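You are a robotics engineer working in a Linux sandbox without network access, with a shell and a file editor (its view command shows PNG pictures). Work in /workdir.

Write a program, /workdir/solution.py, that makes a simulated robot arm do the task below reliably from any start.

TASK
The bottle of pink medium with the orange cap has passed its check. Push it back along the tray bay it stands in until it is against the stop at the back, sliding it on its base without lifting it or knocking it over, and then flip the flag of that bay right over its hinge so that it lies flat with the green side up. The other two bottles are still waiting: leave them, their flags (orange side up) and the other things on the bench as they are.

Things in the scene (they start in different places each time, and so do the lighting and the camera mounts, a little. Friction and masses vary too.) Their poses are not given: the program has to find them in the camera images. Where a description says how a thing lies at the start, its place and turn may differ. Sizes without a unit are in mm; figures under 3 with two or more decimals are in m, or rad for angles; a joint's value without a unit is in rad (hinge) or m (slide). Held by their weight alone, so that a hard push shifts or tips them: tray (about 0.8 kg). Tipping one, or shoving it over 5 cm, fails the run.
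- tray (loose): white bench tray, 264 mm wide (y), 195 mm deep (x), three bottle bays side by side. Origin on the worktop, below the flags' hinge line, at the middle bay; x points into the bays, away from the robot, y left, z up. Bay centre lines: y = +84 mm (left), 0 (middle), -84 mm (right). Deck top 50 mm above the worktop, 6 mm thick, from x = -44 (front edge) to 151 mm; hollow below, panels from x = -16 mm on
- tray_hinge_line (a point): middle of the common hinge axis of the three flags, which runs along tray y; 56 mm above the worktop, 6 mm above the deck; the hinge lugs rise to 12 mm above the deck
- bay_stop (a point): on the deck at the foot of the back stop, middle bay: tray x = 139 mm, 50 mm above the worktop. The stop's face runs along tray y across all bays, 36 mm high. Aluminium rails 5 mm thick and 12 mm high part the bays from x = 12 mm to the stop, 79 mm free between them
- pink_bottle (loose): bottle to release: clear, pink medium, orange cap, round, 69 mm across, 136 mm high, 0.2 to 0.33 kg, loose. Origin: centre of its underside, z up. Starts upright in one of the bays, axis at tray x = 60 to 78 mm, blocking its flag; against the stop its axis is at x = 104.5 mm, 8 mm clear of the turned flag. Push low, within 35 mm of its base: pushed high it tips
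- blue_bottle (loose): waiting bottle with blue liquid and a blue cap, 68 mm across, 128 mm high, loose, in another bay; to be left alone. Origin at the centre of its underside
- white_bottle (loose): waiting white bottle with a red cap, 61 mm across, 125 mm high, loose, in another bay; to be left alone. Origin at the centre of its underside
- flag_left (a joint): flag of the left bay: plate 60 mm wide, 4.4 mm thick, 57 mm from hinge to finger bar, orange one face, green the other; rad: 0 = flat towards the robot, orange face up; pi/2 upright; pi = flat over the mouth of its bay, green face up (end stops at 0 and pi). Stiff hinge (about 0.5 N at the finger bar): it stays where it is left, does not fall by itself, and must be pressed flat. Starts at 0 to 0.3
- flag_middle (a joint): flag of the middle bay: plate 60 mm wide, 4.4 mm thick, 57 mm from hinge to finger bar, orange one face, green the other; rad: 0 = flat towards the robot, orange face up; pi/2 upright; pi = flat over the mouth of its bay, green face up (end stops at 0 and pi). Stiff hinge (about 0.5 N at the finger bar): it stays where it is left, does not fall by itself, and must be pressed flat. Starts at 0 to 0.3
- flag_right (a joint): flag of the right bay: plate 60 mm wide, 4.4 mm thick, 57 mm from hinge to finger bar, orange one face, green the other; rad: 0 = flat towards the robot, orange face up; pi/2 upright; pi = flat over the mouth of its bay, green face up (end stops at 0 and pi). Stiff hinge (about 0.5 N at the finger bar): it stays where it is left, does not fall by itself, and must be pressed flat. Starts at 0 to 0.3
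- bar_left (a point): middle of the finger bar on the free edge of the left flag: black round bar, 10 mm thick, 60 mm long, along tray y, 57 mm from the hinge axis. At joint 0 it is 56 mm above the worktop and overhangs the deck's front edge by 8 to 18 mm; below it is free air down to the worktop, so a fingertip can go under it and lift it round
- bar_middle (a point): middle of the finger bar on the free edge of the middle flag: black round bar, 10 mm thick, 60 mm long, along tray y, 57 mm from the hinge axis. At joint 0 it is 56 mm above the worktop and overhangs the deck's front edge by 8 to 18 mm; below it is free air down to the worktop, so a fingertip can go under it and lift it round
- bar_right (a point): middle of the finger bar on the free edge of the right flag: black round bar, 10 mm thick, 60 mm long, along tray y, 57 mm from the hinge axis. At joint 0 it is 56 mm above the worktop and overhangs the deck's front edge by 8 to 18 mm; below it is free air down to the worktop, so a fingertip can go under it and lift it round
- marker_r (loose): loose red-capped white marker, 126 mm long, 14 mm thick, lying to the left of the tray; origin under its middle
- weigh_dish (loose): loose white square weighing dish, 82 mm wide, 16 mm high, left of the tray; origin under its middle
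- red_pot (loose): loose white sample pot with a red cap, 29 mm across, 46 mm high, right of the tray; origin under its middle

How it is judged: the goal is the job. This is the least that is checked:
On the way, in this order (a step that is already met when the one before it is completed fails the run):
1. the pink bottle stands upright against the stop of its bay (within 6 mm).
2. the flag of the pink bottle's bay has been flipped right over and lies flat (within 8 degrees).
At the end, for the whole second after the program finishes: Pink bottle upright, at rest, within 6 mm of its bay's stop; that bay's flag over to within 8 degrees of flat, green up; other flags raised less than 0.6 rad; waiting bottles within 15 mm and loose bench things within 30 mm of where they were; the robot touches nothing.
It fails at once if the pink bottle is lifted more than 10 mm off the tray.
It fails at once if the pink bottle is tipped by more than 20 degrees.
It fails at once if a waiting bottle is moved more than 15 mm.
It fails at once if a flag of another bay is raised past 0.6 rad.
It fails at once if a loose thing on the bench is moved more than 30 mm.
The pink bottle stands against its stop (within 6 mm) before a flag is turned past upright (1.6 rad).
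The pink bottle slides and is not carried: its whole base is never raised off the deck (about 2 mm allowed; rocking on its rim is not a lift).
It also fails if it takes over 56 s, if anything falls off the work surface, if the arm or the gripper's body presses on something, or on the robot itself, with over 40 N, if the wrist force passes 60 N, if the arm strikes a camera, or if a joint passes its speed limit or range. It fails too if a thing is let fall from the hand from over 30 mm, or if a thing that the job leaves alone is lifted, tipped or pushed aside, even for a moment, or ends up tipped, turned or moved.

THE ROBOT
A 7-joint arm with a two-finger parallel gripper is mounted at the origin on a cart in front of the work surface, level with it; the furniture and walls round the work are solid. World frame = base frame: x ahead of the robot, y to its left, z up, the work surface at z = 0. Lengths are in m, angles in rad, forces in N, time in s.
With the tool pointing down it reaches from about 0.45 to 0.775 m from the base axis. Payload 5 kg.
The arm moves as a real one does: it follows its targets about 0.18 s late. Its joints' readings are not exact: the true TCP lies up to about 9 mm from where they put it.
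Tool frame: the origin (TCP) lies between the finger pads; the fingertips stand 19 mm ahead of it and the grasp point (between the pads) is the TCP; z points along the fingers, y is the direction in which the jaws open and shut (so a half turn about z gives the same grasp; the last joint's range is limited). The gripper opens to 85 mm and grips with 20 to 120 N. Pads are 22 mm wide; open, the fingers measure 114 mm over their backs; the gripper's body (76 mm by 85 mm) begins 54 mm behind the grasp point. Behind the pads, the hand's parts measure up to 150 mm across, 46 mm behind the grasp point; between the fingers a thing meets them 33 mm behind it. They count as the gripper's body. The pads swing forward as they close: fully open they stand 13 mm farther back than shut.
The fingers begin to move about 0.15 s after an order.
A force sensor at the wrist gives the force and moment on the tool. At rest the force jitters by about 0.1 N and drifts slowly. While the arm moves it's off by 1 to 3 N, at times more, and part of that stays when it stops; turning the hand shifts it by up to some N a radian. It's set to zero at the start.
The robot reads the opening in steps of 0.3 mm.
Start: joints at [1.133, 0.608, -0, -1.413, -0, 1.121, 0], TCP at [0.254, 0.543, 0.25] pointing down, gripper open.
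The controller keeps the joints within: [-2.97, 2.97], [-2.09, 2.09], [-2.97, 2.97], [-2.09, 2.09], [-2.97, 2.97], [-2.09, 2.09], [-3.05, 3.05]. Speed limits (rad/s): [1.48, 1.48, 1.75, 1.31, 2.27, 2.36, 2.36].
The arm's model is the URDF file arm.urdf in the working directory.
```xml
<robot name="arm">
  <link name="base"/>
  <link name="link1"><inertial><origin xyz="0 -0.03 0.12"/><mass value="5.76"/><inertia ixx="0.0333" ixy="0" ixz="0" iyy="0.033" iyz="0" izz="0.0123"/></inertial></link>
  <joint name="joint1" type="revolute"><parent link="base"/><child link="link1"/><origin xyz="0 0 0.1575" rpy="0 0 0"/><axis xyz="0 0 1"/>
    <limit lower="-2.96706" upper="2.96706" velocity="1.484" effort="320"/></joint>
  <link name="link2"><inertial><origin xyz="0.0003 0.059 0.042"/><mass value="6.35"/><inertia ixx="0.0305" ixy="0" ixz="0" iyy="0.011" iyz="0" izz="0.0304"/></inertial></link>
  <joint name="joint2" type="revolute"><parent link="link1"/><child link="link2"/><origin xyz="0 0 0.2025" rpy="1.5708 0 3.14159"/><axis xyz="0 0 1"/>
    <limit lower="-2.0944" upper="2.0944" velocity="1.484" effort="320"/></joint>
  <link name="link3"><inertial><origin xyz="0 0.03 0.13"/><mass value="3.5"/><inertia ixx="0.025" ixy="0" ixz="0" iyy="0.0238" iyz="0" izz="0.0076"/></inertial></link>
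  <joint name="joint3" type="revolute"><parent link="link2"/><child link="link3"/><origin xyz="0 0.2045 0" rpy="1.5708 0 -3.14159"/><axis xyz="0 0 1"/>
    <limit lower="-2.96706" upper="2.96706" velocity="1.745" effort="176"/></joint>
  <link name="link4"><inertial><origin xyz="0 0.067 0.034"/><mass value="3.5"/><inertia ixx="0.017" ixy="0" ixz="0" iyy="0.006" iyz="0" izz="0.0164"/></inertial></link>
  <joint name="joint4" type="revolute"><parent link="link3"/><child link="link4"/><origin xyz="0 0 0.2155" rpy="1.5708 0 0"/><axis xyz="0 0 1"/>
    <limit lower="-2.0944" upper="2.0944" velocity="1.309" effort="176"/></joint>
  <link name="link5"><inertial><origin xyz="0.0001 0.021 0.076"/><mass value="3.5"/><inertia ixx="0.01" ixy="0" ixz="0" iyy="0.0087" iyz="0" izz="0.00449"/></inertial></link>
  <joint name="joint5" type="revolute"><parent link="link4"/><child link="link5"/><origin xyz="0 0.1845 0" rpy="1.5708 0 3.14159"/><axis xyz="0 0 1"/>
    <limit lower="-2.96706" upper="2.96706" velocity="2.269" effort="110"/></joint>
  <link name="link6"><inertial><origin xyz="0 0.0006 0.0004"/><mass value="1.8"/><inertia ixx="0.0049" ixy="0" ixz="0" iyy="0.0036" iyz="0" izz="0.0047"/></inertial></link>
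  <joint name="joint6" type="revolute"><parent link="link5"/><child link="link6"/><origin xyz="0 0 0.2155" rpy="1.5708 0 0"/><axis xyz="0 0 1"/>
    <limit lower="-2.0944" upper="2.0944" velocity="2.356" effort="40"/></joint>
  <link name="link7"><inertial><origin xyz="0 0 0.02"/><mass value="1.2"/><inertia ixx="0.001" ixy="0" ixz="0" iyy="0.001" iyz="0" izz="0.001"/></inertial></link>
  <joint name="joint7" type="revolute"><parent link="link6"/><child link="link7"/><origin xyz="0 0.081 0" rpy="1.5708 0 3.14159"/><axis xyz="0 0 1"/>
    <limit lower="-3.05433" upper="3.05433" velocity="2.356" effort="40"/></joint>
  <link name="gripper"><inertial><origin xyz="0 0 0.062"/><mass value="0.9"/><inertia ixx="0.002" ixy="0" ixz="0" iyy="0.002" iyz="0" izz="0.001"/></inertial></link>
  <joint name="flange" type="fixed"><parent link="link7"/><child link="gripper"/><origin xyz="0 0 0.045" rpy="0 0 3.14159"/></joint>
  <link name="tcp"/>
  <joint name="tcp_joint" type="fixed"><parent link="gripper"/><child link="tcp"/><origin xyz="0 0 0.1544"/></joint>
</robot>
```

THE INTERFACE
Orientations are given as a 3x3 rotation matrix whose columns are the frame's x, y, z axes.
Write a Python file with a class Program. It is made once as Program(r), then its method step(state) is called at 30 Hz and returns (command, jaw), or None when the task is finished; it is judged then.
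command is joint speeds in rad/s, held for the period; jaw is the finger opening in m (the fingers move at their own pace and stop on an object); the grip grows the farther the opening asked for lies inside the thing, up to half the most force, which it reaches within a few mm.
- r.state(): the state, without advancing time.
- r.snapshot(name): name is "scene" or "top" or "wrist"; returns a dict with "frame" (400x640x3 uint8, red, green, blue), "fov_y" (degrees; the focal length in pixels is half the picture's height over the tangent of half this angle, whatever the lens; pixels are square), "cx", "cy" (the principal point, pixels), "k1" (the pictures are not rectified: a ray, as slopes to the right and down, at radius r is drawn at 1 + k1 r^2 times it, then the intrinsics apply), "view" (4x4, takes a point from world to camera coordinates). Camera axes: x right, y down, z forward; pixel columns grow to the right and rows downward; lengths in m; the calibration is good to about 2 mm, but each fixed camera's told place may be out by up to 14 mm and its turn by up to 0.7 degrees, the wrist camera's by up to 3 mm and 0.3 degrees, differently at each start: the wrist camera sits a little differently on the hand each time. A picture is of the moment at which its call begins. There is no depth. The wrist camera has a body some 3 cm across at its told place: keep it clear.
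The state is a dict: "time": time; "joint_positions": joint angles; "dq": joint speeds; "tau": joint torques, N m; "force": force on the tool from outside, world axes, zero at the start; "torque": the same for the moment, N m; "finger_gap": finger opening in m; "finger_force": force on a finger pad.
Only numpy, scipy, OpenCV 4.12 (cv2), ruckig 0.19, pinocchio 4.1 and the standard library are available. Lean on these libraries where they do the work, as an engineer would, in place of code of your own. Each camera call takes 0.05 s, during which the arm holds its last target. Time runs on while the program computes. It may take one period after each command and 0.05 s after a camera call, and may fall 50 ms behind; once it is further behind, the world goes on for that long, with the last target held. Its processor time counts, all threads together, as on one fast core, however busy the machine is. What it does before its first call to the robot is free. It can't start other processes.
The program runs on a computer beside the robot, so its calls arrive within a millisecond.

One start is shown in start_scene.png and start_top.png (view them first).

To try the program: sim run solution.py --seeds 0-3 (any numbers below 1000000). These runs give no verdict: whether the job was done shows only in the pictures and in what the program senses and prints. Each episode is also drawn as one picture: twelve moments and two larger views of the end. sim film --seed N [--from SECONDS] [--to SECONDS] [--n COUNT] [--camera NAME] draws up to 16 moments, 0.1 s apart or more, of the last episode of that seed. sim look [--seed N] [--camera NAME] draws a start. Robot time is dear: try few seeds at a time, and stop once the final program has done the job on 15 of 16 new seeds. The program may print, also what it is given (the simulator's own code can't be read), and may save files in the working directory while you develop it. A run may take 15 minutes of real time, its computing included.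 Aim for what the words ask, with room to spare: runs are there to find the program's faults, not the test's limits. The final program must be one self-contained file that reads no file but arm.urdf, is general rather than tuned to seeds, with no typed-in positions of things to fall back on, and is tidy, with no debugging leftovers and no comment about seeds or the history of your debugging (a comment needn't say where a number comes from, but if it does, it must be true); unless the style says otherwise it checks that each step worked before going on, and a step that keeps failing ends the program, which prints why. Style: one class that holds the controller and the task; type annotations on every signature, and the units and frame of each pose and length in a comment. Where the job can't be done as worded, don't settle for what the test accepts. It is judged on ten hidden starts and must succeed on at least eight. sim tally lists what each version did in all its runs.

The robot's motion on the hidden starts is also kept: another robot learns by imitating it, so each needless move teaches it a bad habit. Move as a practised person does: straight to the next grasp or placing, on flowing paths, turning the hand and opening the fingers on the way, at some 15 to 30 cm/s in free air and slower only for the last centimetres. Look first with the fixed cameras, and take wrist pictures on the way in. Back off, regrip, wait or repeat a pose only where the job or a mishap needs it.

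View /workdir/start_scene.png

View /workdir/start_top.png

```bash
cd /workdir; ls -la; sim --help; sim run --help; sim look --help; sim film --help; nproc; python3 -c "import cv2, pinocchio, ruckig; print('ok')"; python3 -c "import matplotlib"
```

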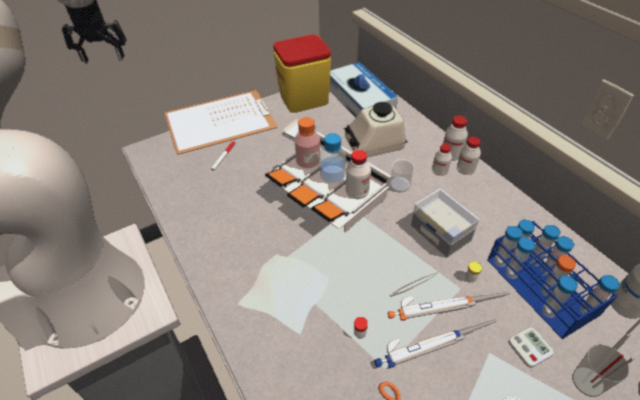

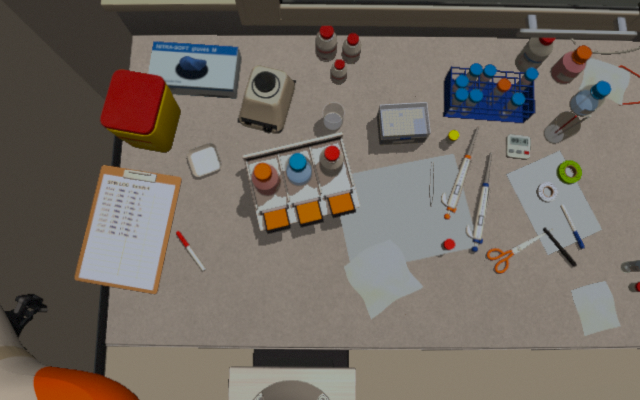

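```text
total 720
drwxr-xr-x  3 agent agent   4096 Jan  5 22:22 .
drwxr-xr-x 23 root  root    4096 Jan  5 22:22 ..
-rw-r--r--  1 agent agent   3293 Jan  1  1970 arm.urdf
drwxr-xr-x  2 agent agent   4096 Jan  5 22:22 pics
-rw-r--r--  1 agent agent 378020 Jan  1  1970 start_scene.png
-rw-r--r--  1 agent agent 336727 Jan  1  1970 start_top.png
usage: sim [-h] {run,look,film,tally} ...

positional arguments:
  {run,look,film,tally}

options:
  -h, --help            show this help message and exit
usage: sim run [-h] [--seeds SEEDS] [--film] program

positional arguments:
  program

options:
  -h, --help     show this help message and exit
  --seeds SEEDS
  --film
usage: sim look [-h] [--seed SEED] [--camera CAMERA]

options:
  -h, --help       show this help message and exit
  --seed SEED
  --camera CAMERA
usage: sim film [-h] [--seed SEED] [--from START] [--to STOP] [--n N]
                [--camera CAMERA]

options:
  -h, --help       show this help message and exit
  --seed SEED
  --from START
  --to STOP
  --n N
  --camera CAMERA
4
ok
Traceback (most recent call last):
  File "<string>", line 1, in <module>
    import matplotlib
ModuleNotFoundError: No module named 'matplotlib'
```

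```bash
cd /workdir; for s in 1 2 3; do sim look --seed $s; done; sim look --seed 1 --camera wrist; ls pics; sim tally
```

```text
picture: /workdir/pics/look_1.png
picture: /workdir/pics/look_2.png
picture: /workdir/pics/look_3.png
picture: /workdir/pics/look_4.png
look_1.png
look_2.png
look_3.png
look_4.png
no runs yet
```

View /workdir/pics/look_1.png

View /workdir/pics/look_2.png

View /workdir/pics/look_4.png

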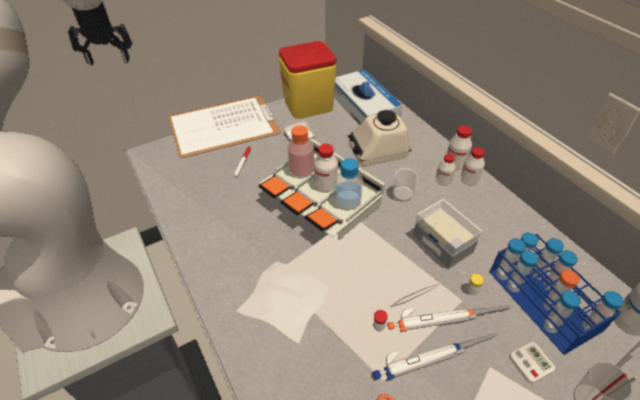

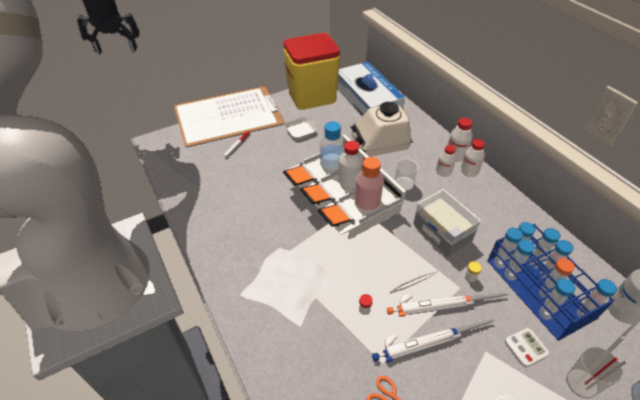

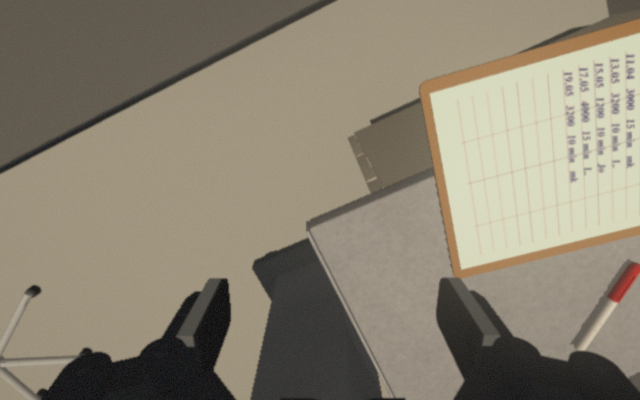

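```bash
cd /workdir; mkdir -p data; cat > probe.py <<'E'
import pickle, os, numpy as np
class Program:
    def __init__(s, r): s.r=r
    def step(s, st):
        d={n:s.r.snapshot(n) for n in ("top","scene","wrist")}; d['state']=st
        import zlib
        k=zlib.crc32(d['top']['view'].tobytes())%10000
        pickle.dump(d,open(f'data/p{k}.pkl','wb'))
        np.set_printoptions(precision=4,suppress=True)
        print(k, st)
        for n in ("top","scene","wrist"):
            print(n,{a:b for a,b in d[n].items() if a not in('frame','view')}); print(np.linalg.inv(d[n]['view'])[:3])
        return None
E
sim run probe.py --seeds 0-5; ls data; sim tally
```

```text
seed 0: ran (1.45 s)
  peaks (forces smoothed over 0.04 s; joint_speed as a share of its limit): {'wrist_N': 0.03, 'joint_speed': 0.0}
  printed:
    2488 {'time': 0.0, 'joint_positions': array([ 1.133 ,  0.6078,  0.0001, -1.4132, -0.    ,  1.1205,  0.    ]), 'dq': array([-0.0037, -0.0014, -0.003 ,  0.0002,  0.002 ,  0.0059,  0.0005]), 'tau': array([ -0.0387, -58.1455,  -0.4283,  23.7426,  -0.6448,   0.0412,
             0.0381]), 'force': array([0., 0., 0.]), 'torque': array([-0.004 , -0.0026, -0.0061]), 'finger_force': 0.0, 'finger_gap': 0.08539999999999999}
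    top {'fov_y': 42.14955755447449, 'cx': 316.736298008393, 'cy': 194.22281832542313, 'k1': -0.05625880638220222}
    [[-0.0031 -0.9811  0.1937  0.3245]
     [-1.      0.0027 -0.0023 -0.047 ]
     [ 0.0018 -0.1937 -0.9811  1.365 ]]
    scene {'fov_y': 47.700769599750224, 'cx': 325.2645157572633, 'cy': 195.41042511546414, 'k1': 0.0013153508260818872}
    [[ 0.8563 -0.3894  0.3391  0.1694]
     [-0.5156 -0.6077  0.6041 -0.7515]
     [-0.0291 -0.6921 -0.7212  0.8807]]
    wrist {'fov_y': 57.606975665654026, 'cx': 320.5855644374398, 'cy': 202.77113342524382, 'k1': -0.008475439344242382}
    [[ 0.9057 -0.4008 -0.138   0.2839]
     [-0.4239 -0.8569 -0.2934  0.624 ]
     [-0.0006  0.3242 -0.946   0.3735]]
seed 1: ran (1.45 s)
  peaks (forces smoothed over 0.04 s; joint_speed as a share of its limit): {'wrist_N': 0.03, 'joint_speed': 0.0}
  printed:
    3146 {'time': 0.0, 'joint_positions': array([ 1.133 ,  0.6078,  0.    , -1.4132,  0.    ,  1.1206, -0.    ]), 'dq': array([-0.0032, -0.    ,  0.0042,  0.0035,  0.0025,  0.003 ,  0.0016]), 'tau': array([ -0.0332, -58.1043,  -0.4085,  23.7917,  -0.6081,   0.057 ,
             0.0375]), 'force': array([0., 0., 0.]), 'torque': array([ 0.006 , -0.0137,  0.0041]), 'finger_force': 0.0, 'finger_gap': 0.08539999999999999}
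    top {'fov_y': 42.14955755447449, 'cx': 316.736298008393, 'cy': 194.22281832542313, 'k1': -0.05625880638220222}
    [[-0.0188 -0.9852  0.1703  0.3144]
     [-0.9998  0.0188 -0.0014 -0.0546]
     [-0.0018 -0.1703 -0.9854  1.3542]]
    scene {'fov_y': 47.700769599750224, 'cx': 325.2645157572633, 'cy': 195.41042511546414, 'k1': 0.0013153508260818872}
    [[ 0.8597 -0.3675  0.3548  0.189 ]
     [-0.5108 -0.6147  0.601  -0.7307]
     [-0.0028 -0.6979 -0.7162  0.8758]]
    wrist {'fov_y': 57.606975665654026, 'cx': 320.5855644374398, 'cy': 202.77113342524382, 'k1': -0.008475439344242382}
    [[ 0.9057 -0.4008 -0.138   0.2839]
     [-0.4239 -0.8569 -0.2934  0.624 ]
     [-0.0006  0.3242 -0.946   0.3735]]
seed 2: ran (1.45 s)
  peaks (forces smoothed over 0.04 s; joint_speed as a share of its limit): {'wrist_N': 0.03, 'joint_speed': 0.0}
  printed:
    1251 {'time': 0.0, 'joint_positions': array([ 1.133 ,  0.6078,  0.    , -1.4132, -0.    ,  1.1206,  0.    ]), 'dq': array([ 0.0024,  0.0015,  0.0024, -0.0025,  0.002 ,  0.0011,  0.0004]), 'tau': array([ -0.0395, -58.1421,  -0.4701,  23.7422,  -0.6335,   0.044 ,
            -0.0065]), 'force': array([0., 0., 0.]), 'torque': array([ 0.0015,  0.0079, -0.0043]), 'finger_force': 0.0, 'finger_gap': 0.08539999999999999}
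    top {'fov_y': 42.14955755447449, 'cx': 316.736298008393, 'cy': 194.22281832542313, 'k1': -0.05625880638220222}
    [[-0.0302 -0.9808  0.1928  0.3077]
     [-0.9995  0.0317  0.0045 -0.066 ]
     [-0.0105 -0.1926 -0.9812  1.392 ]]
    scene {'fov_y': 47.700769599750224, 'cx': 325.2645157572633, 'cy': 195.41042511546414, 'k1': 0.0013153508260818872}
    [[ 0.8648 -0.3626  0.3474  0.1621]
     [-0.5021 -0.6245  0.5983 -0.7453]
     [ 0.     -0.6918 -0.7221  0.8814]]
    wrist {'fov_y': 57.606975665654026, 'cx': 320.5855644374398, 'cy': 202.77113342524382, 'k1': -0.008475439344242382}
    [[ 0.9057 -0.4008 -0.138   0.2839]
     [-0.4239 -0.8569 -0.2934  0.624 ]
     [-0.0006  0.3242 -0.946   0.3735]]
seed 3: ran (1.45 s)
  peaks (forces smoothed over 0.04 s; joint_speed as a share of its limit): {'wrist_N': 0.03, 'joint_speed': 0.0}
  printed:
    5151 {'time': 0.0, 'joint_positions': array([ 1.133 ,  0.6078, -0.    , -1.4132,  0.0001,  1.1206,  0.    ]), 'dq': array([ 0.0004,  0.0022, -0.0006, -0.0016,  0.0002, -0.0021, -0.0001]), 'tau': array([  0.0024, -58.1245,  -0.4486,  23.7046,  -0.6345,   0.0679,
             0.0461]), 'force': array([0., 0., 0.]), 'torque': array([-0.004 , -0.0056, -0.0085]), 'finger_force': 0.0, 'finger_gap': 0.08539999999999999}
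    top {'fov_y': 42.14955755447449, 'cx': 316.736298008393, 'cy': 194.22281832542313, 'k1': -0.05625880638220222}
    [[-0.012  -0.9841  0.177   0.322 ]
     [-0.9999  0.0119 -0.0016 -0.0659]
     [-0.0005 -0.177  -0.9842  1.3852]]
    scene {'fov_y': 47.700769599750224, 'cx': 325.2645157572633, 'cy': 195.41042511546414, 'k1': 0.0013153508260818872}
    [[ 0.8824 -0.3253  0.34    0.1743]
     [-0.47   -0.6428  0.6049 -0.7318]
     [ 0.0218 -0.6935 -0.7201  0.8862]]
    wrist {'fov_y': 57.606975665654026, 'cx': 320.5855644374398, 'cy': 202.77113342524382, 'k1': -0.008475439344242382}
    [[ 0.9057 -0.4008 -0.138   0.2839]
     [-0.4239 -0.8569 -0.2934  0.624 ]
     [-0.0006  0.3242 -0.946   0.3735]]
seed 4: ran (1.45 s)
  peaks (forces smoothed over 0.04 s; joint_speed as a share of its limit): {'wrist_N': 0.03, 'joint_speed': 0.0}
  printed:
    7366 {'time': 0.0, 'joint_positions': array([ 1.133 ,  0.6078,  0.    , -1.4132,  0.    ,  1.1206, -0.0001]), 'dq': array([-0.001 , -0.0015, -0.0016,  0.0011,  0.0016, -0.0006, -0.0001]), 'tau': array([ -0.0247, -58.1755,  -0.4636,  23.7497,  -0.6533,   0.0982,
            -0.0165]), 'force': array([0., 0., 0.]), 'torque': array([ 0.0158, -0.0113,  0.017 ]), 'finger_force': 0.0, 'finger_gap': 0.08539999999999999}
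    top {'fov_y': 42.14955755447449, 'cx': 316.736298008393, 'cy': 194.22281832542313, 'k1': -0.05625880638220222}
    [[-0.0801 -0.9774  0.1955  0.3182]
     [-0.9968  0.0799 -0.009  -0.0576]
     [-0.0068 -0.1956 -0.9807  1.3473]]
    scene {'fov_y': 47.700769599750224, 'cx': 325.2645157572633, 'cy': 195.41042511546414, 'k1': 0.0013153508260818872}
    [[ 0.8625 -0.3756  0.3391  0.1799]
     [-0.506  -0.6393  0.579  -0.7235]
     [-0.0007 -0.671  -0.7414  0.9046]]
    wrist {'fov_y': 57.606975665654026, 'cx': 320.5855644374398, 'cy': 202.77113342524382, 'k1': -0.008475439344242382}
    [[ 0.9057 -0.4008 -0.138   0.2839]
     [-0.4239 -0.8569 -0.2934  0.624 ]
     [-0.0006  0.3242 -0.946   0.3735]]
seed 5: ran (1.45 s)
  peaks (forces smoothed over 0.04 s; joint_speed as a share of its limit): {'wrist_N': 0.03, 'joint_speed': 0.0}
  printed:
    8329 {'time': 0.0, 'joint_positions': array([ 1.133 ,  0.6078,  0.    , -1.4132,  0.    ,  1.1206, -0.0001]), 'dq': array([-0.0018, -0.0032,  0.0013,  0.0002,  0.0018, -0.0046, -0.0023]), 'tau': array([ -0.0075, -58.1855,  -0.4259,  23.6856,  -0.6607,   0.0338,
             0.0549]), 'force': array([0., 0., 0.]), 'torque': array([-0.0013,  0.0036,  0.0057]), 'finger_force': 0.0, 'finger_gap': 0.08539999999999999}
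    top {'fov_y': 42.14955755447449, 'cx': 316.736298008393, 'cy': 194.22281832542313, 'k1': -0.05625880638220222}
    [[-0.043  -0.9783  0.2025  0.2951]
     [-0.9991  0.0428 -0.0054 -0.0588]
     [-0.0034 -0.2025 -0.9793  1.3797]]
    scene {'fov_y': 47.700769599750224, 'cx': 325.2645157572633, 'cy': 195.41042511546414, 'k1': 0.0013153508260818872}
    [[ 0.8494 -0.3826  0.3635  0.1801]
     [-0.5276 -0.6019  0.5995 -0.7187]
     [-0.0105 -0.701  -0.7131  0.8787]]
    wrist {'fov_y': 57.606975665654026, 'cx': 320.5855644374398, 'cy': 202.77113342524382, 'k1': -0.008475439344242382}
    [[ 0.9057 -0.4008 -0.138   0.2839]
     [-0.4239 -0.8569 -0.2934  0.624 ]
     [-0.0006  0.3242 -0.946   0.3735]]
6 run
p1251.pkl
p2488.pkl
p3146.pkl
p5151.pkl
p7366.pkl
p8329.pkl
version 1, probe.py: 6 runs, on seeds 0-5; peak wrist force 0 N, highest fall 0 mm, largest shift of a thing to be left alone 0 mm
The program as it stands hasn't run.
```

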